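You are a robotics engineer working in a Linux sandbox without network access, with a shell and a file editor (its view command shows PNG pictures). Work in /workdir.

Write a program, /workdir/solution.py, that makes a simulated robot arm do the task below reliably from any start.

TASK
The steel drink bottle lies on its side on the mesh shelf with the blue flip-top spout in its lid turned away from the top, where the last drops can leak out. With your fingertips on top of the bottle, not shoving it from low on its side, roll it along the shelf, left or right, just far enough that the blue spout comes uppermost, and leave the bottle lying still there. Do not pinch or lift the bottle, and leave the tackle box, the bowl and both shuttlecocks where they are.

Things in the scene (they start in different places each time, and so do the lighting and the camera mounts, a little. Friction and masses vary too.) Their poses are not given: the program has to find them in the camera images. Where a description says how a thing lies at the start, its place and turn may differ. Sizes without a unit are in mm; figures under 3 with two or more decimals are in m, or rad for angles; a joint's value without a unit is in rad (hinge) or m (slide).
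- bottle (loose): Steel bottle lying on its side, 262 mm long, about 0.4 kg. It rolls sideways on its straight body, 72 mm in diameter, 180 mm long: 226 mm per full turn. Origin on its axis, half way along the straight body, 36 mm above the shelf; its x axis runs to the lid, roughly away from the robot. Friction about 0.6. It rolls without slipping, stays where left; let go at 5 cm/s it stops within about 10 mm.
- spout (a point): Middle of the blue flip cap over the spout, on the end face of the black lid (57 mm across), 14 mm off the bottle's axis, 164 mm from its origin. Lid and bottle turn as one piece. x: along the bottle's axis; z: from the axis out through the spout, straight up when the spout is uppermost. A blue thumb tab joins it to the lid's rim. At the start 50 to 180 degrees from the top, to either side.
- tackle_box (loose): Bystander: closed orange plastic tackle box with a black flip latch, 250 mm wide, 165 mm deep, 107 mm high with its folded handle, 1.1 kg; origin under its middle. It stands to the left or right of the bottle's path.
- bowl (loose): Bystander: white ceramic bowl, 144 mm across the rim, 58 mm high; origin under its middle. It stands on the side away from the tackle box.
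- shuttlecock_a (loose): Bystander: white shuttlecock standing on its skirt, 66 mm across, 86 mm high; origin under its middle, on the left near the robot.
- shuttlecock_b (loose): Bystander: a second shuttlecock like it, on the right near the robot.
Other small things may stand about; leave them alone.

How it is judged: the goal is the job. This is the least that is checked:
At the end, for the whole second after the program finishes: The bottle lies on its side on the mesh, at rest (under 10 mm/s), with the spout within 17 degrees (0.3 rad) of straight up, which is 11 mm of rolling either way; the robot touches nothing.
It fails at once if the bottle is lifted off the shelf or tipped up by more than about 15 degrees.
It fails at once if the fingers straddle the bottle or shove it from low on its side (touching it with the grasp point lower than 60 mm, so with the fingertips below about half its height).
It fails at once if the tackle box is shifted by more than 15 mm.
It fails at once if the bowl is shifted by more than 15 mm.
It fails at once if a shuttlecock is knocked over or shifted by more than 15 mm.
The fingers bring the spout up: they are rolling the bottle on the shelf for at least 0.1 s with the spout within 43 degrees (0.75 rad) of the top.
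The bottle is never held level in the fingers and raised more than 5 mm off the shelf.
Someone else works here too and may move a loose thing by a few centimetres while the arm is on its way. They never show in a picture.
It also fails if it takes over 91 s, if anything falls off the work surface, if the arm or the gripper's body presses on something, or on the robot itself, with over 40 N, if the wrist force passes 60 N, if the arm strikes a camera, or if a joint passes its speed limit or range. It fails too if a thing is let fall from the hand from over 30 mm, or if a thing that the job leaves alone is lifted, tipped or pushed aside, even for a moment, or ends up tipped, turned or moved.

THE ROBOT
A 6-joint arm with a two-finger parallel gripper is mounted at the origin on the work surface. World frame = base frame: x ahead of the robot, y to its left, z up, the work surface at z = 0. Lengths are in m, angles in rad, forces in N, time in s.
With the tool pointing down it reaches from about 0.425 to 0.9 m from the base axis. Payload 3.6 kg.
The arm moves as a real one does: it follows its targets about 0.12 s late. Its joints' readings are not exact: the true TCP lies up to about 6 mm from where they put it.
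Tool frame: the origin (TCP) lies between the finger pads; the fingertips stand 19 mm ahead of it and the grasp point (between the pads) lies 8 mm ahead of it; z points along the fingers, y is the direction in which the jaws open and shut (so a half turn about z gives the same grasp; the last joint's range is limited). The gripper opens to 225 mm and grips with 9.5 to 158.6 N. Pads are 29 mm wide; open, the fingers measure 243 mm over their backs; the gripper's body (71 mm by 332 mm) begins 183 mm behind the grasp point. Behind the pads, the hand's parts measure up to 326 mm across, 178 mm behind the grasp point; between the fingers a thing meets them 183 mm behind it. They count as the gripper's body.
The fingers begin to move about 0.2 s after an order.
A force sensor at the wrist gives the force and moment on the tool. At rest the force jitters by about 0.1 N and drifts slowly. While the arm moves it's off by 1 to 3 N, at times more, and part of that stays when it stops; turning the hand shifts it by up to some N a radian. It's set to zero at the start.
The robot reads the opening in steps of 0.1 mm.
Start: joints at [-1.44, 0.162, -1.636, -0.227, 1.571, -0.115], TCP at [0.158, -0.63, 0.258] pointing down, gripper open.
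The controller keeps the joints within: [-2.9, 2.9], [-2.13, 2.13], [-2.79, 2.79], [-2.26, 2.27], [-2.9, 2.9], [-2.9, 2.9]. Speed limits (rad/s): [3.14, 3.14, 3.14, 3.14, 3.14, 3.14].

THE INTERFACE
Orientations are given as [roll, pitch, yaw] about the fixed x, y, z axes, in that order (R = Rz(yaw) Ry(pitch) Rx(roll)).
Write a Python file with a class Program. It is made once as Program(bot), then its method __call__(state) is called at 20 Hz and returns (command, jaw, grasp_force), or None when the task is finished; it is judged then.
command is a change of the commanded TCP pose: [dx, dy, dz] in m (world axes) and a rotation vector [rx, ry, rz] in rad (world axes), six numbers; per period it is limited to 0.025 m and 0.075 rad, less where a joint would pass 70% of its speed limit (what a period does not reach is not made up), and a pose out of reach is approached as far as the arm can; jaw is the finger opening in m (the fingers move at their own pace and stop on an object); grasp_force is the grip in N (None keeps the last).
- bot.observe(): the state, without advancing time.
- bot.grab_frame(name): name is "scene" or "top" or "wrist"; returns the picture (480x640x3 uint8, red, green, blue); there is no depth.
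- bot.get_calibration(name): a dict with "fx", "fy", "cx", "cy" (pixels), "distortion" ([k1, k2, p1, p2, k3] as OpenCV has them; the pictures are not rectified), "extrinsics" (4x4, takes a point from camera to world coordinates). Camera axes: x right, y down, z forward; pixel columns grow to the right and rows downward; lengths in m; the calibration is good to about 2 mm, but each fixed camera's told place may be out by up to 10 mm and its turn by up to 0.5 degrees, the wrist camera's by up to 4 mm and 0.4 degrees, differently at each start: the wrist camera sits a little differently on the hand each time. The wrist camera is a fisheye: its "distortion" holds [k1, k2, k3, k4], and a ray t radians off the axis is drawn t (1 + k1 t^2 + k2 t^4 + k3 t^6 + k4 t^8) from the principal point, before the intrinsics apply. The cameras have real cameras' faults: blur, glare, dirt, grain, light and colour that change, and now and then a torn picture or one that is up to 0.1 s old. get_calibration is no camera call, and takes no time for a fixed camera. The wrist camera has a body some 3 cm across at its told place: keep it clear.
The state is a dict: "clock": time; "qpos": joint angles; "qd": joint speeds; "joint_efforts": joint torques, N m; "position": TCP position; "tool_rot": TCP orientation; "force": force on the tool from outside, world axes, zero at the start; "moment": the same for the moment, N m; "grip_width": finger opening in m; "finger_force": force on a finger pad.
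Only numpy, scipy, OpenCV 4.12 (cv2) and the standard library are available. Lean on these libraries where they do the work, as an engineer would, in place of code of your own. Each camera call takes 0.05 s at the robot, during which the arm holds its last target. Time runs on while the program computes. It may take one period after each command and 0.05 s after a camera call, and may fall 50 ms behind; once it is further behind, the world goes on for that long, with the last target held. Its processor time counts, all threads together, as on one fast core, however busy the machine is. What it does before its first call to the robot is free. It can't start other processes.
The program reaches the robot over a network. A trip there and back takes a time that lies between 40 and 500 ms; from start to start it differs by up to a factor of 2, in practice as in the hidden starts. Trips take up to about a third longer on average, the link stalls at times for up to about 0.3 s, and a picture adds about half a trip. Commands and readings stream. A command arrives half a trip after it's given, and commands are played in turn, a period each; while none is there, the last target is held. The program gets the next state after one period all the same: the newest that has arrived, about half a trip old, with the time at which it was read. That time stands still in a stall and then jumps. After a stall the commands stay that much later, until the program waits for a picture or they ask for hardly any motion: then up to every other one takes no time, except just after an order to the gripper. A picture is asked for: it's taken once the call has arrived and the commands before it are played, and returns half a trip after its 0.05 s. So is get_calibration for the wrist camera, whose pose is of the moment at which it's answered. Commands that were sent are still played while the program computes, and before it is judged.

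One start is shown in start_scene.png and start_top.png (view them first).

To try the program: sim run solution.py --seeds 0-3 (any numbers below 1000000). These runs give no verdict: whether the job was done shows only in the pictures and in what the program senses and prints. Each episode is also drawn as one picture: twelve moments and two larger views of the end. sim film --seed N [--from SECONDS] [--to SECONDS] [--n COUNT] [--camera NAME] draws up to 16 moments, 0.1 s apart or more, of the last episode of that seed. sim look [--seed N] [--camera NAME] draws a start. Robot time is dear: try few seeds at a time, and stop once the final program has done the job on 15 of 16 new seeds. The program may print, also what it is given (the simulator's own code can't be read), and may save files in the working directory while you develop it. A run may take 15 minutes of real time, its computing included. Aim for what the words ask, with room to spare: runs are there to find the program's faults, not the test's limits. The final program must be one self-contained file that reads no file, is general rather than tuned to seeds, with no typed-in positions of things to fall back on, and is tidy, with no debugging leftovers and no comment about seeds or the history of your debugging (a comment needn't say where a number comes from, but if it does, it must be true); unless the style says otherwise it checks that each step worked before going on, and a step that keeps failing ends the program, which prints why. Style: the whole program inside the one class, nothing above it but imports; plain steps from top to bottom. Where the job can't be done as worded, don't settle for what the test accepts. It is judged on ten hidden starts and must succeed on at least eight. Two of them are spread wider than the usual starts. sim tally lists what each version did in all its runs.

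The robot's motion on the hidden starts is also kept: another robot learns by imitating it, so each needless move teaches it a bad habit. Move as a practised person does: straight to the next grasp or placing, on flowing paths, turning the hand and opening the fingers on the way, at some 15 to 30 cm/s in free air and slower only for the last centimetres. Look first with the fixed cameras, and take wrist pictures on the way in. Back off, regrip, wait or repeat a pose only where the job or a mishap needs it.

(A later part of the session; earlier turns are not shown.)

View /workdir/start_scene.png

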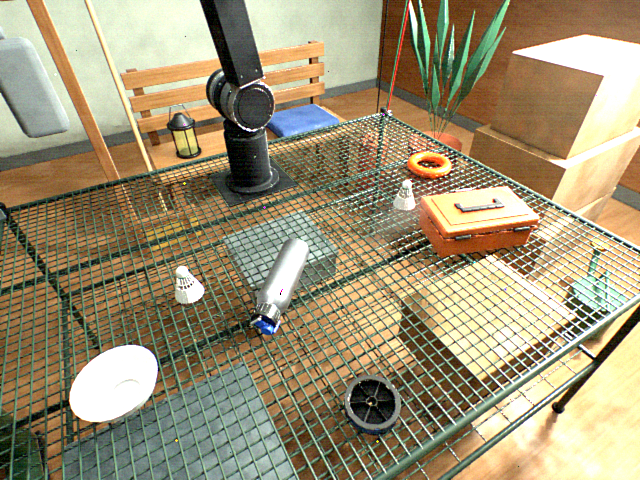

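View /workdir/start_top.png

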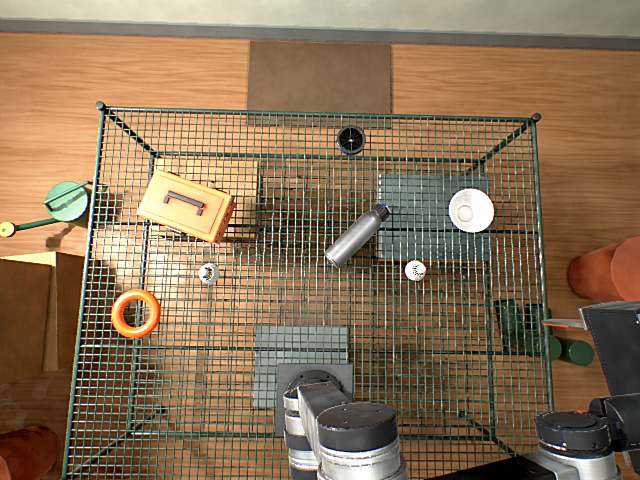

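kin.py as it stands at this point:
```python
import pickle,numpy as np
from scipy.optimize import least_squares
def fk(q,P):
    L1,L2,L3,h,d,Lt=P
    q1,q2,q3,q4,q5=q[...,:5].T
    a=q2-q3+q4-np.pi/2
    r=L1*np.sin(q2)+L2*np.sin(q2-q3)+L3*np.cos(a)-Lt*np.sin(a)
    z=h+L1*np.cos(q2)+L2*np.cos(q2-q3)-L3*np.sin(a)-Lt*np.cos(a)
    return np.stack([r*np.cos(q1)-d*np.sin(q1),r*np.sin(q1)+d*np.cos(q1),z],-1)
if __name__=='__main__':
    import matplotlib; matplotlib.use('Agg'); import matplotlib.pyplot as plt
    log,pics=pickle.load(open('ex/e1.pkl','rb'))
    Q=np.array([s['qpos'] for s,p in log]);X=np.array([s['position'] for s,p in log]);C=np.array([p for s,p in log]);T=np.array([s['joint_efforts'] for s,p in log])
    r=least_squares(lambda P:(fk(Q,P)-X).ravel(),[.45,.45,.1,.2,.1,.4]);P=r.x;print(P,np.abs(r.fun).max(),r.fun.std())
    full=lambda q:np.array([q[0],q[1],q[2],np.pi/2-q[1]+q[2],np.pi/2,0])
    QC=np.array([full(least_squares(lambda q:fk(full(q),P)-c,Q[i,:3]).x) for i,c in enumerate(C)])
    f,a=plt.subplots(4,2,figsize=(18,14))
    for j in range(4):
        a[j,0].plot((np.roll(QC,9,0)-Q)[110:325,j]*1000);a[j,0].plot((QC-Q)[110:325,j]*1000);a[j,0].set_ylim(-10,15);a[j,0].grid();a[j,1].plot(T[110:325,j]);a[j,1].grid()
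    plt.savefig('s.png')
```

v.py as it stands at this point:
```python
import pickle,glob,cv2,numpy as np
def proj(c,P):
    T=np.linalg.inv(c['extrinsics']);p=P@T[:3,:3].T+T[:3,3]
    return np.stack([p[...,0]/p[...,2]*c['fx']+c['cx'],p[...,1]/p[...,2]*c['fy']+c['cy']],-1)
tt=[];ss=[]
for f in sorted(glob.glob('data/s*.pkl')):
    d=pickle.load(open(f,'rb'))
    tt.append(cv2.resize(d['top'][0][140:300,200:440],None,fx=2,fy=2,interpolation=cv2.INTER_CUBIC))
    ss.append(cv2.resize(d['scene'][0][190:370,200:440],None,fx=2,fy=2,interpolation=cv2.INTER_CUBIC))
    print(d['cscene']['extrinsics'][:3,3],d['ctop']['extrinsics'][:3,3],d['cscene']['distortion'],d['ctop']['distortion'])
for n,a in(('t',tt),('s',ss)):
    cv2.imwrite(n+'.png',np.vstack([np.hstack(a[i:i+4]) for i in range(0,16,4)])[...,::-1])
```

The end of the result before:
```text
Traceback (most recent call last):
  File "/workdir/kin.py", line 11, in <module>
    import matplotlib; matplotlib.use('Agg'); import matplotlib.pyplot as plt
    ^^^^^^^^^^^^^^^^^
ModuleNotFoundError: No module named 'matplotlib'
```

```bash
cd /workdir; python3 - <<'E'
s=open('kin.py').read()
s=s.replace("    import matplotlib; matplotlib.use('Agg'); import matplotlib.pyplot as plt\n","    np.set_printoptions(precision=3,suppress=True,linewidth=200)\n")
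s=s[:s.index("    f,a=plt")]+"""    for i in list(range(76,125,3))+list(range(125,205,16))+list(range(205,340,3)): print(i,(QC[i-9]-Q[i])[:4]*1000,(QC[i]-QC[i-1])[:4]*2e4,T[i,:4],'%.1f'%log[i][0]['force'][2],'%.2f'%((X[i]-C[i-9])[2]*1e3))
"""
open('kin.py','w').write(s)
E
python3 kin.py
```

```text
[0.429 0.345 0.241 0.28  0.075 0.369] 0.0003866348604158465 0.00010354889062323515
76 [-5.557  4.062 -2.824 -0.494] [-0.     0.    -0.001 -0.001] [ 10.729  -7.283  23.284 -17.914] -0.2 3.58
79 [ 0.267  3.009 -1.742 -1.896] [ 0. -0.  0.  0.] [ 11.483  -8.387  23.425 -17.961] -0.3 2.09
82 [ 0.717  0.532 -1.2   -1.724] [   0.      72.663 -143.666 -216.329] [ 11.962  -7.585  23.103 -17.884] 0.5 0.53
85 [ 0.694  0.575 -1.152 -1.728] [   0.     148.613 -253.416 -402.029] [ 11.938  -7.583  23.037 -17.863] 0.2 0.53
88 [ 0.719 -0.293  0.871  1.922] [  -0.     211.424 -294.929 -506.353] [ 12.056  -4.682  20.425 -18.364] 1.7 -0.17
91 [ 0.706 -3.539  6.637 10.795] [   0.     245.003 -276.698 -521.701] [ 12.303  -4.362  19.588 -19.055] 1.7 -2.92
94 [ 0.709 -6.06   9.151 15.12 ] [  -0.     225.624 -211.344 -436.969] [ 12.296  -5.41   19.348 -19.396] 1.0 -4.51
97 [ 0.744 -7.662  9.278 16.443] [   0.     133.752 -110.028 -243.78 ] [ 12.272  -7.042  19.1   -19.457] 0.1 -4.98
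100 [ 0.713 -7.793  7.696 14.568] [-0.  0.  0. -0.] [ 12.316  -9.583  18.873 -19.163] -0.6 -4.54
103 [ 0.729 -7.226  6.344 12.208] [ 0.  0.  0. -0.] [ 12.293 -13.029  18.905 -18.584] -0.8 -4.02
106 [ 0.724 -0.885  0.929  0.23 ] [-0. -0.  0.  0.] [ 12.459 -15.543  19.37  -17.894] -1.1 -0.86
109 [ 0.716  1.229 -0.93  -1.861] [ 0.     4.182 -3.302 -7.484] [ 14.283  -9.826  17.677 -17.164] 0.4 0.65
112 [ 0.74   1.198 -0.904 -1.879] [ 0.     4.189 -3.298 -7.486] [ 14.54   -9.476  17.707 -17.092] 0.2 0.62
115 [ 0.759  1.19  -0.906 -1.862] [ 0.     4.195 -3.294 -7.489] [ 14.774  -8.667  17.57  -17.038] 0.1 0.62
118 [ 0.73   0.88  -1.104 -2.257] [ 0.     4.202 -3.29  -7.492] [ 14.972 -11.576  15.709 -18.626] 0.6 0.46
121 [ 0.697  0.651 -0.653 -1.82 ] [-0.     4.208 -3.286 -7.494] [ 15.204 -11.612  17.554 -17.961] 0.4 0.22
124 [ 0.732  0.765 -0.65  -1.789] [ 0.     4.215 -3.282 -7.497] [ 15.417 -11.542  17.384 -17.945] 0.4 0.29
125 [ 0.717  0.759 -0.624 -1.665] [-0.     4.217 -3.281 -7.498] [ 15.486 -11.535  17.393 -17.934] 0.7 0.30
141 [ 0.167  0.905 -0.668 -1.621] [-0.     4.252 -3.26  -7.512] [ 10.651 -11.648  17.307 -17.938] 0.4 0.41
157 [ 0.193  0.965 -0.722 -1.71 ] [ 0.     4.287 -3.239 -7.526] [  4.577 -11.699  17.205 -17.96 ] 0.5 0.44
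173 [ 0.208  1.019 -0.704 -1.685] [-0.     4.322 -3.217 -7.54 ] [ -1.587 -11.768  17.038 -18.028] 0.6 0.47
189 [ 0.177  0.946 -0.733 -1.7  ] [ 0.     4.357 -3.196 -7.554] [ -7.717 -11.89   16.95  -17.943] 0.3 0.44
205 [ 0.231  0.961 -0.72  -1.692] [ 0.     4.393 -3.175 -7.567] [-13.846 -11.982  16.809 -17.964] 0.5 0.44
208 [ 0.194  1.149 -0.787 -1.632] [-0. -0.  0.  0.] [-15.097 -10.004  16.343 -17.918] 5.8 0.59
211 [ 0.193  1.528 -0.894 -1.833] [-0. -0.  0.  0.] [-15.26   -7.241  16.034 -18.172] 13.8 0.79
214 [ 0.156  2.056 -1.002 -2.127] [-0. -0.  0.  0.] [-15.279  -4.98   15.908 -18.406] 20.3 1.05
217 [ 0.198  2.237 -1.056 -2.361] [ 0. -0.  0.  0.] [-15.262  -5.121  15.961 -18.468] 20.9 1.11
220 [ 0.176  2.259 -1.042 -2.353] [ 0. -0.  0.  0.] [-15.274  -5.133  15.934 -18.495] 21.0 1.12
223 [ 0.194  2.25  -1.051 -2.376] [ 0. -0.  0.  0.] [-15.26   -5.139  15.914 -18.474] 21.2 1.11
226 [ 0.209  2.261 -1.009 -2.394] [-0. -0.  0.  0.] [-15.295  -5.146  15.91  -18.459] 21.0 1.09
229 [ 0.199  2.247 -1.032 -2.309] [4.345 1.038 1.227 0.189] [-15.269  -5.15   15.966 -18.463] 20.9 1.12
232 [ 0.163  2.238 -1.02  -2.362] [9.189 2.206 2.607 0.402] [-15.303  -5.138  15.957 -18.491] 21.1 1.09
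235 [ 0.235  2.253 -1.049 -2.358] [13.623  3.296  3.898  0.602] [-14.287  -4.847  16.093 -18.442] 20.7 1.12
238 [ 0.554  2.323 -0.945 -2.347] [17.646  4.314  5.107  0.793] [ -9.782  -3.374  16.911 -18.406] 20.9 1.10
241 [ 1.727  2.565 -0.625 -2.303] [21.256  5.264  6.238  0.974] [ -2.157  -0.776  18.376 -18.314] 20.8 1.09
244 [ 3.559  2.77  -0.112 -2.031] [24.454  6.147  7.294  1.147] [  8.325  -0.394  20.459 -17.41 ] 30.8 1.01
247 [ 5.12   3.064  0.557 -1.534] [27.238  6.962  8.272  1.311] [ 11.395   1.833  23.133 -16.928] 36.7 0.97
250 [ 5.304  3.355  1.397 -0.49 ] [29.609  7.705  9.171  1.466] [ 11.506   3.464  26.376 -15.248] 38.6 0.97
253 [5.286 3.606 2.401 0.78 ] [31.568  8.373  9.983  1.61 ] [ 11.836   5.338  30.165 -13.218] 41.1 0.93
256 [5.36  3.914 3.54  2.281] [33.116  8.958 10.702  1.743] [ 12.182   7.246  34.391 -10.923] 43.7 0.90
259 [5.071 3.889 3.859 2.811] [34.256  9.456 11.319  1.863] [ 12.012   6.512  34.275 -10.415] 42.7 0.87
262 [4.889 3.75  3.971 3.077] [34.989  9.857 11.823  1.967] [ 11.83    5.95   34.77  -10.016] 41.3 0.81
265 [5.122 3.773 4.2   3.271] [35.318 10.153 12.206  2.052] [11.694  5.116 35.288 -9.644] 39.4 0.76
268 [5.027 3.559 4.355 3.609] [35.247 10.337 12.454  2.117] [11.628  3.845 35.833 -9.205] 36.7 0.65
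271 [4.983 3.33  4.528 3.848] [34.778 10.4   12.558  2.158] [11.615  2.353 36.462 -8.732] 33.2 0.51
274 [5.005 3.053 4.73  4.182] [33.914 10.334 12.507  2.172] [11.679  0.639 37.139 -8.255] 28.5 0.35
277 [5.024 1.882 5.901 4.458] [32.661 10.132 12.289  2.157] [13.493 -7.366 43.174 -7.688] 10.2 -0.76
280 [5.123 1.515 6.237 4.742] [31.019  9.786 11.895  2.109] [13.19  -8.204 42.236 -7.146] 8.1 -1.05
283 [5.177 1.389 6.476 5.028] [28.993  9.291 11.316  2.025] [13.16  -8.941 42.996 -6.622] 6.8 -1.16
286 [5.515 1.392 6.788 5.34 ] [26.586  8.642 10.546  1.904] [13.156 -9.577 43.582 -6.164] 5.8 -1.23
289 [5.282 1.251 6.9   5.611] [23.799  7.836  9.579  1.743] [ 13.83  -10.409  45.425  -4.808] 4.3 -1.30
292 [3.424 0.823 4.471 2.934] [20.634  6.871  8.412  1.541] [ 13.125 -12.796  48.153  -4.204] 1.2 -1.00
295 [1.612 0.701 2.085 0.097] [17.092  5.745  7.043  1.298] [ 12.907 -13.454  49.014  -4.625] 0.5 -0.60
298 [ 0.408  0.768  0.288 -0.978] [13.172  4.461  5.474  1.014] [ 12.932 -13.502  48.87   -4.559] 0.2 0.04
301 [ 0.006  0.903 -0.43  -1.544] [8.873 3.021 3.711 0.689] [ 12.922 -13.567  48.971  -4.573] 0.7 0.32
304 [ 0.047  0.975 -0.725 -1.761] [4.193 1.432 1.76  0.328] [ 12.969 -13.666  48.97   -4.607] 0.5 0.45
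307 [ 0.105  1.039 -0.822 -1.886] [0. 0. 0. 0.] [ 12.966 -13.741  48.963  -4.599] 0.5 0.50
310 [ 0.355  1.125 -0.819 -1.894] [0. 0. 0. 0.] [ 12.901 -13.777  48.974  -4.587] 0.4 0.54
313 [ 0.589  1.141 -0.752 -1.937] [ 0. -0.  0.  0.] [ 12.881 -13.822  48.994  -4.596] 0.1 0.51
316 [ 0.649  1.173 -0.726 -1.934] [-0.  0. -0. -0.] [ 13.008 -13.786  49.014  -4.577] 0.2 0.51
319 [ 0.642  1.171 -0.8   -1.958] [  0.    -41.545  30.518  72.063] [ 12.928 -13.801  49.027  -4.56 ] 0.3 0.54
322 [ 0.627  1.179 -0.723 -1.911] [ -0.    -74.237  56.693 130.93 ] [ 12.943 -13.783  49.012  -4.574] 0.2 0.52
325 [ 0.611  1.198 -1.112 -2.984] [ -0.    -88.281  71.253 159.534] [ 12.961 -27.209  49.551  -4.401] 0.2 0.46
328 [ 0.642 -2.1   -2.409 -6.243] [ -0.    -85.283  73.142 158.425] [ 12.938 -73.486  50.659  -4.549] -1.3 -1.46
331 [ 0.596 -0.57  -3.164 -7.531] [ -0.    -67.348  61.036 128.384] [ 12.986 -69.786  50.212  -4.09 ] -0.0 -0.57
334 [ 0.635  2.101 -3.61  -7.797] [ -0.    -36.067  33.974  70.041] [ 13.001 -68.225  50.495  -4.142] 0.4 1.03
Traceback (most recent call last):
  File "/workdir/kin.py", line 17, in <module>
    for i in list(range(76,125,3))+list(range(125,205,16))+list(range(205,340,3)): print(i,(QC[i-9]-Q[i])[:4]*1000,(QC[i]-QC[i-1])[:4]*2e4,T[i,:4],'%.1f'%log[i][0]['force'][2],'%.2f'%((X[i]-C[i-9])[2]*1e3))
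                                                                                                    ~^^^
IndexError: index 337 is out of bounds for axis 0 with size 337
```

```bash
cd /workdir; cat > vis.py <<'E'
import cv2, numpy as np
class V:
    R=0.036
    G=dict(lid0=.122,lid1=.152,cap1=.172,capr=.012,strap0=.154,strap1=.162,strapw=.009,strapz=-.018,pinx=.158,pinz=-.02,pinr=.003,pinw=.017,tab0=.128,tab1=.165,tabw=.008,tabz0=.028,tabz1=.033,neck=.024)
    def lid_parts(s):
        g=s.G
        a=np.linspace(0,2*np.pi,20,endpoint=False)
        ring=lambda x,r,z=0:np.c_[np.full(20,x),r*np.cos(a),z+r*np.sin(a)]
        box=lambda xs,w,zs:np.array([(x,y,z) for x in xs for y in(-w,w) for z in zs])
        steel,black,blue=(0,200),(0,40),(255,110)
        return [(np.r_[ring(.09,s.R),ring(.105,.033),ring(g['lid0'],g['neck'])],steel),
          (np.r_[ring(g['lid0'],.0285),ring(g['lid1'],.0285)],black),
          (box((g['tab0'],g['tab1']),g['tabw'],(g['tabz0'],g['tabz1'])),blue),
          (box((g['strap0'],g['strap1']),g['strapw'],(g['strapz'],.014)),blue),
          (np.r_[ring(g['lid1'],g['capr'],.014),ring(g['cap1'],g['capr'],.014)],blue),
          (box((g['pinx']-g['pinr'],g['pinx']+g['pinr']),g['pinw'],(g['pinz']-g['pinr'],g['pinz']+g['pinr'])),steel)]
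    @staticmethod
    def axes(yaw):
        return np.array([np.cos(yaw),np.sin(yaw),0]),np.array([-np.sin(yaw),np.cos(yaw),0])
    @staticmethod
    def patch(image,cal,centre,du,dv,size):
        T=np.linalg.inv(cal['extrinsics'])
        corner=centre-du*(size[0]-1)/2-dv*(size[1]-1)/2
        H=T[:3,:3]@np.c_[du,dv,corner];H[:,2]+=T[:3,3]
        K=np.array([[cal['fx'],0,cal['cx']],[0,cal['fy'],cal['cy']],[0,0,1]])
        D=np.asarray(cal['distortion'],float)
        lens=cv2.fisheye if len(D)==4 else cv2
        maps=lens.initUndistortRectifyMap(K,D,np.eye(3),np.linalg.inv(H),size,cv2.CV_32FC1)
        return cv2.remap(image,*maps,cv2.INTER_LINEAR,borderMode=cv2.BORDER_REPLICATE)
    @staticmethod
    def blueness(im):
        return np.clip(im[...,2]-.5*im[...,0]-.5*im[...,1]-15,0,60)
    def blobs(s,im,cal):
        top=s.patch(im,cal,np.array([.68,0,s.R]),np.array([.003,0,0]),np.array([0,.003,0]),(181,301))
        b=s.blueness(cv2.GaussianBlur(top,(0,0),1))
        b=cv2.GaussianBlur(b,(0,0),3)-cv2.GaussianBlur(b,(0,0),12)
        r,c=np.nonzero((b==cv2.dilate(b,np.ones((25,25))))&(b>.3*b.max()))
        o=np.argsort(-b[r,c])[:3]
        return [np.array([.68+(c[i]-90)*.003,(r[i]-150)*.003,s.R]) for i in o]
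    def fit_body(s,im,cal,lid,yaws,reach):
        """lid: lid face centre"""
        px=.001;eye=cal['extrinsics'][:3,3]
        grey=cv2.GaussianBlur(im.mean(2),(0,0),.6)
        offs=np.arange(-reach,reach+1e-6,px/2)
        n=2*int((reach+.075)/px)+1;t=(np.arange(n)-n//2)*px
        best=(-np.inf,)
        for yaw in yaws:
            a,l=s.axes(yaw)
            strip=s.patch(grey,cal,lid-a*.152,a*.003,l*px,(51,n))
            rough=np.log(np.abs(strip[:,2:]-strip[:,:-2])+3).mean(1)
            cum=np.cumsum(rough)-rough/2
            side=(eye-lid)@l-offs;h=eye[2]-s.R
            mid,half=np.arctan2(side,h),np.arcsin(s.R/np.hypot(side,h))
            lo,hi=offs+side-h*np.tan(mid+half),offs+side-h*np.tan(mid-half)
            mean=lambda p,q:(np.interp(q,t,cum)-np.interp(p,t,cum))*px/(q-p)
            w=.01
            sc=(mean(lo-w,lo)+mean(hi,hi+w)-(mean(lo,lo+w)+mean(hi-w,hi))*.7)/2-.3*mean(lo,hi)
            i=sc.argmax()
            if sc[i]>best[0]: best=(sc[i],lid+l*offs[i],yaw)
        return best
    def templates(s,eye,lid,yaw,phis,u,v,w,px,n):
        a,l=s.axes(yaw);parts=s.lid_parts();out=[]
        dist=np.linalg.norm(eye-lid)
        for phi in phis:
            z=np.array([0,0,np.cos(phi)])+l*np.sin(phi)
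            Rb=np.c_[a,np.cross(z,a),z]
            e=Rb.T@(eye-lid)
            ends=[2,3,4,5] if e[2]<0 else [5,3,4,2]
            if e[2]<0: ends=[2,4,3,5]
            if e[0]>0: order=[0,2,1]+[k for k in ends if k!=2] if e[2]<0 else [0,1]+ends
            else: order=ends+[1,0] if e[2]<0 else [5,3,4,1,0,2]
            c=np.zeros((n*3,n*3,2),np.uint8);c[...,1]=130
            for k in order:
                P,col=parts[k];P=(P-[.152,0,0])@Rb.T
                q=np.c_[P@u,P@v]*(dist/(dist-P@w))[:,None]
                q=(q/px*3+(n*3-1)/2)*16
                cv2.fillConvexPoly(c,cv2.convexHull(q.round().astype(np.int32)),col,shift=4)
            out.append(cv2.GaussianBlur(cv2.resize(c,(n,n),interpolation=cv2.INTER_AREA).astype(np.float32),(0,0),1))
        return out
    def fit_lid(s,im,cal,lid,yaw,phis,slack=20,dbg=False):
        eye=cal['extrinsics'][:3,3];a,l=s.axes(yaw);px=.0015;n=55;su=3
        w=(eye-lid)/np.linalg.norm(eye-lid);u=np.cross(w,a);u/=np.linalg.norm(u);v=np.cross(u,w)
        p=s.patch(im,cal,lid,u*px,v*px,(n+2*su,n+2*slack))
        p=cv2.GaussianBlur(p,(0,0),.7)
        blue,grey=s.blueness(p),p.mean(2)
        T=s.templates(eye,lid,yaw,phis,u,v,w,px,n)
        S=np.array([cv2.matchTemplate(blue,t[...,0].copy(),cv2.TM_CCOEFF_NORMED)+.5*cv2.matchTemplate(grey,t[...,1].copy(),cv2.TM_CCOEFF_NORMED) for t in T])
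        S-=.003*(np.arange(2*su+1)-su)**2
        k,r,c=np.unravel_index(S.argmax(),S.shape)
        new=lid+a*(r-slack)*px/(a@v)
        if dbg:
            t=T[k];im2=np.dstack([t[...,1]-t[...,0]*.3,t[...,1],t[...,1]+t[...,0]*.5])
            s.dbg=np.hstack([p[r:r+n,c:c+n],im2]).clip(0,255).astype(np.uint8);s.c=c-su
        return S.max((1,2)),new
E
cat > tv.py <<'E'
import pickle,glob,time,cv2,numpy as np
from vis import V
v=V();phis=np.radians(np.arange(-180,180,5));ims=[];items=[]
def go(im,cal,cands,name,yaws=np.radians(np.arange(-66,67,3))):
    t=time.time();im=im.astype(np.float32)
    if cands is None: cands=v.blobs(im,cal)
    sc,lid,yaw=max((v.fit_body(im,cal,c,yaws,.04) for c in cands),key=lambda b:b[0])
    S,lid=v.fit_lid(im,cal,lid,yaw,phis[::3])
    sc,lid,yaw=v.fit_body(im,cal,lid,yaw+np.radians(np.arange(-4,4.1,.5)),.01)
    S,lid=v.fit_lid(im,cal,lid,yaw,phis,6,True)
    k=S.argmax();far=np.abs((phis-phis[k]+np.pi)%(2*np.pi)-np.pi)>.6
    print(name,len(cands),'body %.2f'%sc,(lid[:2]*1e3).round(1),'yaw %.1f phi %.0f  S %.2f next %.2f c %d t %.2f'%(np.degrees(yaw),np.degrees(phis[k]),S[k],S[far].max(),v.c,time.time()-t))
    items.append((name,im,cal,lid,yaw,phis[k],S[k]))
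    return lid,v.dbg
for f in sorted(glob.glob('data/s*.pkl')):
    d=pickle.load(open(f,'rb'))
    lid,a=go(d['scene'][0],d['cscene'],None,f[5:8]+' scene');go(d['scene'][1],d['cscene'],None,f[5:8]+' scen2')
    _,b=go(d['top'][0],d['ctop'],[lid],f[5:8]+' top  ');ims.append(np.hstack([a,b]))
log,pics=pickle.load(open('ex/e1.pkl','rb'))
for i in range(0,10,2):
    lid,a=go(pics[i+1][1],pics[i+1][2],None,'e scene');_,b=go(pics[i][1],pics[i][2],[lid],'e wrist');ims.append(np.hstack([a,b]))
pickle.dump(items,open('ex/items.pkl','wb'))
cv2.imwrite('s.png',cv2.resize(np.vstack([np.hstack(ims[i:i+3]) for i in range(0,21,3)]),None,fx=3,fy=3,interpolation=cv2.INTER_CUBIC)[...,::-1])
E
python3 tv.py
```

View /workdir/s.png

```text
s00 scene 1 body 1.40 [579.7 -18.2] yaw -10.5 phi 75  S 0.95 next 0.88 c 0 t 0.11
s00 scen2 1 body 1.46 [579.9 -17.2] yaw -10.0 phi 80  S 0.94 next 0.85 c -1 t 0.11
s00 top   1 body 0.85 [596.2 -28.8] yaw -12.5 phi 105  S 0.98 next 0.89 c 3 t 0.10
s01 scene 1 body 1.04 [689.   27.1] yaw -7.5 phi -125  S 1.02 next 0.92 c 2 t 0.11
s01 scen2 1 body 1.08 [689.   27.1] yaw -7.5 phi -125  S 1.01 next 0.91 c 2 t 0.11
s01 top   1 body 1.24 [669.2  49.2] yaw -6.0 phi -140  S 1.22 next 0.99 c 0 t 0.10
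s02 scene 1 body 1.29 [636.6 -50.2] yaw -27.5 phi 155  S 0.94 next 0.80 c 1 t 0.11
s02 scen2 1 body 1.31 [636.6 -50.2] yaw -27.5 phi 155  S 0.93 next 0.80 c 1 t 0.11
s02 top   1 body 0.88 [641.8 -53.4] yaw -28.0 phi 150  S 0.96 next 0.67 c 1 t 0.11
s03 scene 1 body 1.53 [628.3 -13.5] yaw -8.0 phi 150  S 1.04 next 0.93 c 0 t 0.11
s03 scen2 1 body 1.53 [626.6 -12.3] yaw -7.5 phi 150  S 1.04 next 0.92 c 0 t 0.11
s03 top   1 body 0.76 [623.  -17.2] yaw -8.5 phi 150  S 0.93 next 0.61 c 1 t 0.11
s04 scene 1 body 0.86 [623.7 178.8] yaw 17.0 phi -50  S 1.09 next 0.75 c 1 t 0.11
s04 scen2 1 body 0.84 [618.3 189.1] yaw 21.0 phi -65  S 1.12 next 0.71 c 0 t 0.11
s04 top   1 body 0.95 [617.4 186. ] yaw 19.0 phi -55  S 1.02 next 0.91 c 1 t 0.11
s05 scene 1 body 1.28 [636.3 -16.2] yaw -14.5 phi -65  S 0.96 next 0.81 c 3 t 0.12
s05 scen2 1 body 1.30 [636.3 -16.2] yaw -14.5 phi -65  S 0.96 next 0.79 c 3 t 0.12
s05 top   1 body 1.00 [635.  -14.9] yaw -11.5 phi -70  S 0.97 next 0.95 c 1 t 0.11
s06 scene 1 body 1.30 [659.6 -32.3] yaw -10.5 phi 55  S 0.94 next 0.85 c -1 t 0.11
s06 scen2 1 body 1.28 [660.9 -31.1] yaw -10.0 phi 45  S 0.93 next 0.85 c -1 t 0.11
s06 top   1 body 0.83 [653.9 -36.2] yaw -10.5 phi 50  S 1.14 next 1.00 c 1 t 0.11
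s07 scene 1 body 1.28 [668.2 189.8] yaw 4.5 phi -125  S 1.05 next 0.98 c 1 t 0.11
s07 scen2 1 body 1.29 [668.1 190.3] yaw 4.5 phi -125  S 1.05 next 0.97 c 1 t 0.11
s07 top   1 body 1.37 [667.4 182.2] yaw 5.5 phi -150  S 1.13 next 0.85 c 0 t 0.10
s08 scene 1 body 1.47 [649.1  98.2] yaw 12.5 phi 0  S 1.01 next 0.97 c -1 t 0.11
s08 scen2 1 body 1.47 [649.1  98.2] yaw 12.5 phi 0  S 1.01 next 0.97 c -1 t 0.11
s08 top   1 body 1.12 [633.   98.9] yaw 13.5 phi 100  S 0.98 next 0.95 c -1 t 0.10
s09 scene 1 body 1.35 [597. -50.] yaw 7.5 phi 65  S 0.95 next 0.92 c -1 t 0.11
s09 scen2 1 body 1.34 [596.9 -48.5] yaw 8.0 phi 65  S 0.94 next 0.94 c -1 t 0.11
s09 top   1 body 1.13 [611.1 -50.9] yaw 8.0 phi 155  S 0.46 next 0.36 c 1 t 0.10
s10 scene 1 body 1.03 [592.5 -23.9] yaw -8.5 phi -140  S 1.10 next 1.00 c -1 t 0.11
s10 scen2 1 body 1.02 [592.5 -23.9] yaw -8.5 phi -140  S 1.10 next 1.00 c -1 t 0.11
s10 top   1 body 1.10 [579.2 -18.7] yaw -10.0 phi -145  S 1.10 next 0.97 c 3 t 0.11
s11 scene 1 body 1.48 [651.5 -68.1] yaw -18.0 phi 175  S 1.01 next 0.87 c 0 t 0.11
s11 scen2 1 body 1.46 [651.8 -67.1] yaw -17.5 phi -180  S 1.01 next 0.86 c 0 t 0.11
s11 top   1 body 0.94 [637.3 -71.9] yaw -18.0 phi -180  S 0.93 next 0.60 c -1 t 0.11
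s12 scene 1 body 1.26 [576.3  76. ] yaw 9.0 phi -85  S 1.13 next 0.92 c 0 t 0.11
s12 scen2 1 body 1.26 [576.3  76. ] yaw 9.0 phi -85  S 1.13 next 0.92 c 0 t 0.11
s12 top   1 body 0.62 [567.   84.6] yaw 10.5 phi 15  S 0.02 next 0.02 c -1 t 0.11
s13 scene 1 body 1.13 [628.7  90.2] yaw 5.0 phi -65  S 1.13 next 0.87 c -2 t 0.11
s13 scen2 1 body 1.14 [629.5  88.9] yaw 4.5 phi -65  S 1.13 next 0.86 c -2 t 0.11
s13 top   1 body 0.51 [639.1  94.8] yaw 4.5 phi -70  S 0.95 next 0.89 c 0 t 0.11
s14 scene 1 body 1.12 [608.2  87.7] yaw 6.5 phi 140  S 1.09 next 0.92 c 0 t 0.12
s14 scen2 1 body 0.86 [610.2  84.9] yaw 5.5 phi 140  S 1.11 next 0.96 c 2 t 0.12
s14 top   1 body 0.79 [601.7  90. ] yaw 7.0 phi 155  S 0.90 next 0.75 c 3 t 0.11
s15 scene 1 body 0.91 [616.2  36.4] yaw -30.5 phi 160  S 1.10 next 0.88 c 0 t 0.11
s15 scen2 1 body 0.92 [616.2  36.4] yaw -30.5 phi 160  S 1.09 next 0.88 c 0 t 0.11
s15 top   1 body 1.13 [612.1  41.6] yaw -30.5 phi 20  S 0.24 next 0.19 c 0 t 0.11
e scene 1 body 1.08 [689.   27.1] yaw -7.5 phi -125  S 1.02 next 0.91 c 2 t 0.11
e wrist 1 body 1.04 [682.8  44.3] yaw -5.0 phi -145  S 1.24 next 1.01 c 0 t 0.11
e scene 1 body 0.85 [687.2  27.3] yaw -7.5 phi -125  S 1.04 next 0.92 c 2 t 0.11
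e wrist 1 body 0.91 [684.1  45.3] yaw -4.5 phi 175  S 1.34 next 1.19 c 0 t 0.12
e scene 1 body 0.83 [687.6  26.3] yaw -8.0 phi -125  S 1.02 next 0.92 c 2 t 0.12
e wrist 1 body 0.90 [682.9  43.9] yaw -5.0 phi 175  S 1.33 next 1.16 c 0 t 0.12
e scene 1 body 1.02 [687.9  49.8] yaw -7.0 phi -95  S 1.02 next 0.84 c 1 t 0.11
e wrist 1 body 0.95 [684.5  65.3] yaw -4.5 phi 175  S 1.34 next 1.22 c 0 t 0.12
e scene 2 body 0.99 [688.4  49.5] yaw -7.0 phi -95  S 1.02 next 0.84 c 1 t 0.12
e wrist 1 body 1.08 [684.9  62.9] yaw -5.5 phi -180  S 1.33 next 1.23 c 0 t 0.11
```

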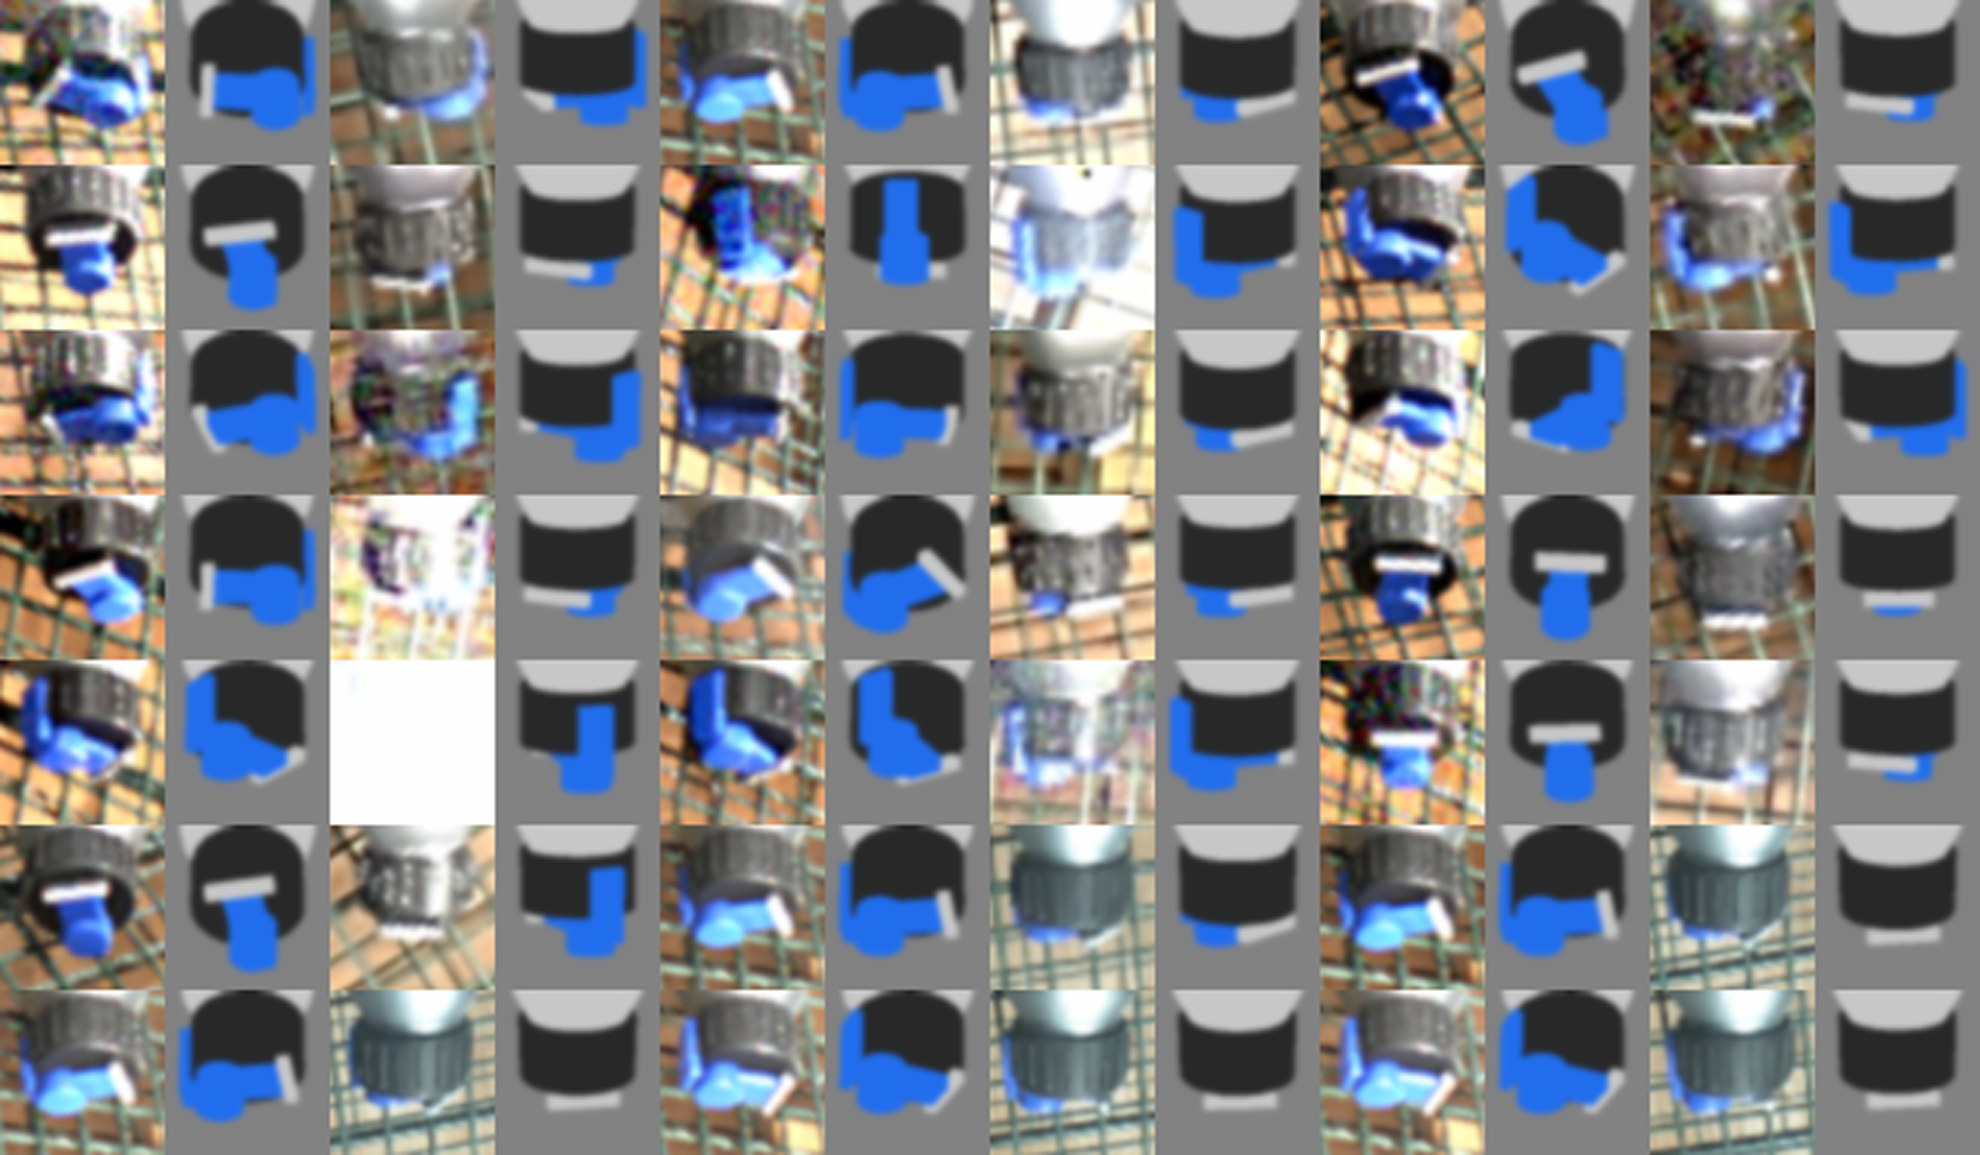

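```bash
cd /workdir; python3 - <<'E'
s=open('vis.py').read()
s=s.replace("S=np.array([cv2.matchTemplate(blue,t[...,0].copy(),cv2.TM_CCOEFF_NORMED)+","S=np.array([cv2.matchTemplate(blue,t[...,0].copy(),cv2.TM_CCOEFF_NORMED)*(t[...,0].max()>30)+")
s=s.replace("steel,black,blue=(0,200),(0,40),(255,110)","steel,black,blue=(0,g['cs']*1e4),(0,g['ck']*1e4),(255,g['cb']*1e4)")
s=s.replace("neck=.024","neck=.024,cs=.02,ck=.005,cb=.012,cf=.003,cp=.024,cap0=.152")
s=s.replace("+g['pinr'])),steel)]","+g['pinr'])),(0,g['cp']*1e4)),(ring(g['lid1'],.027),(0,g['cf']*1e4))]").replace("ring(g['lid1'],g['capr']","ring(g['cap0'],g['capr']")
s=s.replace("order=[0,2,1]+","order=[0,2,1,6]+").replace("else [0,1]+ends","else [0,1,6]+ends")
open('vis.py','w').write(s)
E
cat > opt.py <<'E'
import pickle,numpy as np,cv2
from multiprocessing import Pool
from vis import V
cv2.setNumThreads(1)
items=pickle.load(open('ex/items.pkl','rb'))
fix={'s08 scene':110,'s09 scene':140,'s00 scene':100,'s05 scene':-75,'s06 scene':65}
it=[list(i) for i in items[:48]+items[48:52]+items[54:56] if 'scen2' not in i[0] and i[6]>.8]
for i in it:
    if i[0] in fix:i[5]=np.radians(fix[i[0]])
it[-3][5]=np.radians(-135);it[-1][5]=np.radians(-100)
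def one(a):
    G,k=a;v=V();v.G=G;n,im,cal,lid,yaw,phi,_=it[k]
    S,_=v.fit_lid(im,cal,lid,yaw,phi+np.radians(np.arange(-21,22,7)),7);return S.max()
G=dict(V.G);G.update(lid0=.126,lid1=.156,pinx=.165,strap0=.16,strap1=.168,strapw=.008,tab0=.132,tab1=.168,cap0=.158)
with Pool(4) as P:
    f=lambda G:np.mean(P.map(one,[(G,k) for k in range(len(it))]))
    b=f(G);print(f(V.G),b)
    for step in(.002,.002,.002,.001,.001,.001,.0005,.0005):
        for k in G:
            if k=='cap1':continue
            for d in(step,-step):
                H=dict(G);H[k]=round(H[k]+d,5);c=f(H)
                if c>b+1e-4:b=c;G=H;break
        print(b,G,flush=True)
pickle.dump(G,open('ex/G.pkl','wb'))
E
time OMP_NUM_THREADS=1 python3 opt.py; sed -i "s/^v=V();/v=V();v.G=pickle.load(open('ex\/G.pkl','rb'));/" tv.py; python3 tv.py
```

View /workdir/s.png

```text
1.0388128 1.0905992
1.154152 {'lid0': 0.128, 'lid1': 0.158, 'cap1': 0.172, 'capr': 0.012, 'strap0': 0.158, 'strap1': 0.166, 'strapw': 0.01, 'strapz': -0.016, 'pinx': 0.165, 'pinz': -0.018, 'pinr': 0.003, 'pinw': 0.015, 'tab0': 0.134, 'tab1': 0.166, 'tabw': 0.006, 'tabz0': 0.026, 'tabz1': 0.031, 'neck': 0.022, 'cs': 0.022, 'ck': 0.007, 'cb': 0.014, 'cf': 0.001, 'cp': 0.022, 'cap0': 0.158}
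1.1618865 {'lid0': 0.13, 'lid1': 0.158, 'cap1': 0.172, 'capr': 0.012, 'strap0': 0.16, 'strap1': 0.166, 'strapw': 0.01, 'strapz': -0.016, 'pinx': 0.165, 'pinz': -0.018, 'pinr': 0.003, 'pinw': 0.015, 'tab0': 0.136, 'tab1': 0.166, 'tabw': 0.008, 'tabz0': 0.026, 'tabz1': 0.031, 'neck': 0.02, 'cs': 0.022, 'ck': 0.007, 'cb': 0.016, 'cf': -0.001, 'cp': 0.022, 'cap0': 0.158}
1.1636397 {'lid0': 0.13, 'lid1': 0.158, 'cap1': 0.172, 'capr': 0.012, 'strap0': 0.16, 'strap1': 0.166, 'strapw': 0.01, 'strapz': -0.016, 'pinx': 0.165, 'pinz': -0.018, 'pinr': 0.003, 'pinw': 0.015, 'tab0': 0.136, 'tab1': 0.166, 'tabw': 0.008, 'tabz0': 0.026, 'tabz1': 0.031, 'neck': 0.018, 'cs': 0.022, 'ck': 0.007, 'cb': 0.016, 'cf': -0.001, 'cp': 0.022, 'cap0': 0.158}
1.1660067 {'lid0': 0.13, 'lid1': 0.158, 'cap1': 0.172, 'capr': 0.012, 'strap0': 0.159, 'strap1': 0.166, 'strapw': 0.01, 'strapz': -0.016, 'pinx': 0.165, 'pinz': -0.018, 'pinr': 0.003, 'pinw': 0.015, 'tab0': 0.137, 'tab1': 0.166, 'tabw': 0.007, 'tabz0': 0.025, 'tabz1': 0.031, 'neck': 0.017, 'cs': 0.022, 'ck': 0.008, 'cb': 0.016, 'cf': -0.001, 'cp': 0.022, 'cap0': 0.157}
1.1664605 {'lid0': 0.13, 'lid1': 0.158, 'cap1': 0.172, 'capr': 0.012, 'strap0': 0.159, 'strap1': 0.166, 'strapw': 0.01, 'strapz': -0.016, 'pinx': 0.165, 'pinz': -0.018, 'pinr': 0.003, 'pinw': 0.015, 'tab0': 0.137, 'tab1': 0.166, 'tabw': 0.007, 'tabz0': 0.025, 'tabz1': 0.031, 'neck': 0.016, 'cs': 0.022, 'ck': 0.008, 'cb': 0.016, 'cf': -0.001, 'cp': 0.022, 'cap0': 0.157}
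1.1666914 {'lid0': 0.13, 'lid1': 0.158, 'cap1': 0.172, 'capr': 0.012, 'strap0': 0.159, 'strap1': 0.166, 'strapw': 0.01, 'strapz': -0.016, 'pinx': 0.165, 'pinz': -0.018, 'pinr': 0.003, 'pinw': 0.015, 'tab0': 0.137, 'tab1': 0.166, 'tabw': 0.007, 'tabz0': 0.025, 'tabz1': 0.031, 'neck': 0.015, 'cs': 0.022, 'ck': 0.008, 'cb': 0.016, 'cf': -0.001, 'cp': 0.022, 'cap0': 0.157}
1.1704401 {'lid0': 0.1305, 'lid1': 0.1575, 'cap1': 0.172, 'capr': 0.0115, 'strap0': 0.159, 'strap1': 0.166, 'strapw': 0.01, 'strapz': -0.016, 'pinx': 0.165, 'pinz': -0.0175, 'pinr': 0.003, 'pinw': 0.015, 'tab0': 0.137, 'tab1': 0.166, 'tabw': 0.007, 'tabz0': 0.025, 'tabz1': 0.031, 'neck': 0.0145, 'cs': 0.022, 'ck': 0.008, 'cb': 0.016, 'cf': -0.001, 'cp': 0.022, 'cap0': 0.157}
1.1708202 {'lid0': 0.1305, 'lid1': 0.1575, 'cap1': 0.172, 'capr': 0.0115, 'strap0': 0.1595, 'strap1': 0.166, 'strapw': 0.0105, 'strapz': -0.016, 'pinx': 0.165, 'pinz': -0.0175, 'pinr': 0.003, 'pinw': 0.015, 'tab0': 0.137, 'tab1': 0.166, 'tabw': 0.007, 'tabz0': 0.025, 'tabz1': 0.031, 'neck': 0.014, 'cs': 0.022, 'ck': 0.008, 'cb': 0.016, 'cf': -0.001, 'cp': 0.022, 'cap0': 0.157}
s00 scene 1 body 1.43 [574.1 -17. ] yaw -10.5 phi 95  S 1.12 next 0.96 c 0 t 0.16
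s00 scen2 1 body 1.48 [574.1 -17. ] yaw -10.5 phi 95  S 1.14 next 0.97 c 0 t 0.15
s00 top   1 body 0.88 [592.9 -24. ] yaw -11.0 phi 100  S 1.17 next 1.12 c 2 t 0.14
s01 scene 1 body 1.07 [683.3  24.4] yaw -8.5 phi -130  S 1.10 next 1.04 c 3 t 0.15
s01 scen2 1 body 1.10 [683.3  24.4] yaw -8.5 phi -130  S 1.10 next 1.04 c 3 t 0.14
s01 top   1 body 1.23 [665.5  49.9] yaw -6.0 phi -135  S 1.26 next 1.14 c 0 t 0.14
s02 scene 1 body 1.27 [629.7 -46.7] yaw -27.5 phi 155  S 1.22 next 1.03 c 1 t 0.14
s02 scen2 1 body 1.29 [629.7 -46.7] yaw -27.5 phi 155  S 1.21 next 1.03 c 1 t 0.14
s02 top   1 body 0.85 [639. -52.] yaw -28.0 phi 150  S 1.18 next 0.90 c 2 t 0.14
s03 scene 1 body 1.53 [619.2 -11.5] yaw -7.5 phi 150  S 1.18 next 0.99 c 0 t 0.14
s03 scen2 1 body 1.55 [619.2 -11.5] yaw -7.5 phi 150  S 1.18 next 0.99 c 0 t 0.14
s03 top   1 body 0.72 [619.9 -16.7] yaw -8.5 phi 155  S 1.12 next 0.87 c 2 t 0.14
s04 scene 1 body 0.84 [613.2 184.9] yaw 20.0 phi -65  S 1.10 next 0.78 c 0 t 0.14
s04 scen2 1 body 0.84 [614.5 181.6] yaw 18.5 phi -60  S 1.11 next 0.79 c 1 t 0.14
s04 top   1 body 0.92 [612.2 187.7] yaw 20.5 phi -70  S 1.03 next 0.87 c 0 t 0.14
s05 scene 1 body 1.30 [632.1  -8.3] yaw -12.0 phi -75  S 1.13 next 0.88 c 0 t 0.14
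s05 scen2 1 body 1.32 [632.1  -8.3] yaw -12.0 phi -75  S 1.11 next 0.85 c 0 t 0.13
s05 top   1 body 0.98 [630.4 -16.1] yaw -12.5 phi -70  S 1.16 next 1.03 c 1 t 0.12
s06 scene 1 body 1.30 [654.  -32.5] yaw -11.0 phi 60  S 1.08 next 0.93 c 1 t 0.14
s06 scen2 1 body 1.30 [655.2 -32.4] yaw -11.0 phi 55  S 1.07 next 0.96 c 1 t 0.14
s06 top   1 body 0.84 [650.9 -40. ] yaw -12.0 phi 60  S 1.20 next 1.00 c 3 t 0.13
s07 scene 1 body 1.25 [661.6 191.7] yaw 5.5 phi -130  S 1.10 next 0.97 c 0 t 0.14
s07 scen2 1 body 1.26 [661.5 192.2] yaw 5.5 phi -130  S 1.10 next 0.97 c -1 t 0.13
s07 top   1 body 1.32 [664.1 182.9] yaw 6.0 phi -135  S 1.15 next 1.01 c 0 t 0.14
s08 scene 1 body 1.40 [636.9  99.1] yaw 14.0 phi 85  S 1.05 next 0.99 c -2 t 0.13
s08 scen2 1 body 1.40 [636.9  99.1] yaw 14.0 phi 85  S 1.05 next 0.99 c -2 t 0.13
s08 top   1 body 1.09 [630.2  93.6] yaw 12.0 phi 85  S 1.17 next 1.01 c 3 t 0.14
s09 scene 1 body 1.39 [587.9 -47.9] yaw 8.5 phi 120  S 1.18 next 1.07 c 2 t 0.14
s09 scen2 1 body 1.38 [588.  -48.3] yaw 8.5 phi 120  S 1.18 next 1.07 c 2 t 0.12
s09 top   1 body 1.13 [609.4 -46.5] yaw 9.5 phi 165  S 0.62 next 0.47 c -1 t 0.13
s10 scene 1 body 1.04 [586.6 -24.5] yaw -9.0 phi -140  S 1.28 next 1.07 c 1 t 0.13
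s10 scen2 1 body 1.03 [586.6 -24.5] yaw -9.0 phi -140  S 1.29 next 1.07 c 1 t 0.13
s10 top   1 body 1.08 [577.3 -14.9] yaw -8.5 phi -145  S 1.28 next 1.02 c 0 t 0.15
s11 scene 1 body 1.45 [641.4 -69. ] yaw -19.5 phi 175  S 1.18 next 1.00 c 3 t 0.14
s11 scen2 1 body 1.43 [641.4 -69. ] yaw -19.5 phi 175  S 1.18 next 1.00 c 3 t 0.14
s11 top   1 body 0.96 [641.6 -73.3] yaw -18.0 phi -180  S 1.14 next 0.84 c 0 t 0.14
s12 scene 1 body 1.25 [569.2  76.9] yaw 10.0 phi -90  S 1.18 next 1.02 c -1 t 0.13
s12 scen2 1 body 1.25 [569.2  76.9] yaw 10.0 phi -90  S 1.18 next 1.02 c -1 t 0.14
s12 top   1 body 0.62 [567.8  84.8] yaw 10.5 phi 30  S 0.03 next 0.03 c 0 t 0.14
s13 scene 1 body 1.09 [621.7  91. ] yaw 5.5 phi -75  S 1.18 next 0.95 c -2 t 0.13
s13 scen2 1 body 1.12 [622.5  88.5] yaw 4.5 phi -70  S 1.21 next 0.98 c -1 t 0.12
s13 top   1 body 0.48 [634.1  90.7] yaw 3.0 phi -75  S 1.08 next 0.91 c 1 t 0.12
s14 scene 1 body 1.08 [601.3  88. ] yaw 7.0 phi 140  S 1.23 next 1.02 c 0 t 0.12
s14 scen2 1 body 0.85 [603.4  84.2] yaw 5.5 phi 140  S 1.24 next 1.03 c 2 t 0.13
s14 top   1 body 0.73 [601.5  86. ] yaw 5.5 phi 135  S 1.00 next 0.85 c 3 t 0.12
s15 scene 1 body 0.94 [609.6  41.3] yaw -30.0 phi 160  S 1.30 next 1.04 c -1 t 0.14
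s15 scen2 1 body 0.95 [609.6  41.3] yaw -30.0 phi 160  S 1.30 next 1.04 c -1 t 0.12
s15 top   1 body 1.14 [606.4  44.9] yaw -30.5 phi 15  S 0.27 next 0.23 c 1 t 0.11
e scene 1 body 1.11 [683.3  24.4] yaw -8.5 phi -130  S 1.11 next 1.04 c 3 t 0.12
e wrist 1 body 1.06 [679.1  46. ] yaw -4.5 phi -135  S 1.30 next 1.04 c -1 t 0.12
e scene 1 body 0.84 [683.5  25.9] yaw -8.0 phi -130  S 1.17 next 1.05 c 3 t 0.14
e wrist 1 body 0.93 [679.  47.] yaw -4.0 phi -135  S 1.26 next 0.99 c -2 t 0.12
e scene 1 body 0.81 [683.9  25.4] yaw -8.5 phi -125  S 1.15 next 1.06 c 3 t 0.13
e wrist 1 body 0.92 [679.4  45.4] yaw -4.5 phi -135  S 1.23 next 1.01 c -1 t 0.12
e scene 1 body 1.00 [684.2  48.7] yaw -7.5 phi -100  S 1.17 next 0.96 c 2 t 0.13
e wrist 1 body 0.94 [680.9  64.1] yaw -5.0 phi -100  S 1.30 next 1.09 c 0 t 0.12
e scene 2 body 1.00 [684.7  48.3] yaw -7.5 phi -100  S 1.16 next 0.94 c 2 t 0.13
e wrist 1 body 1.08 [681.4  63.2] yaw -5.5 phi -100  S 1.27 next 1.09 c 1 t 0.12

real	0m26.542s
user	1m27.270s
sys	0m0.872s
```

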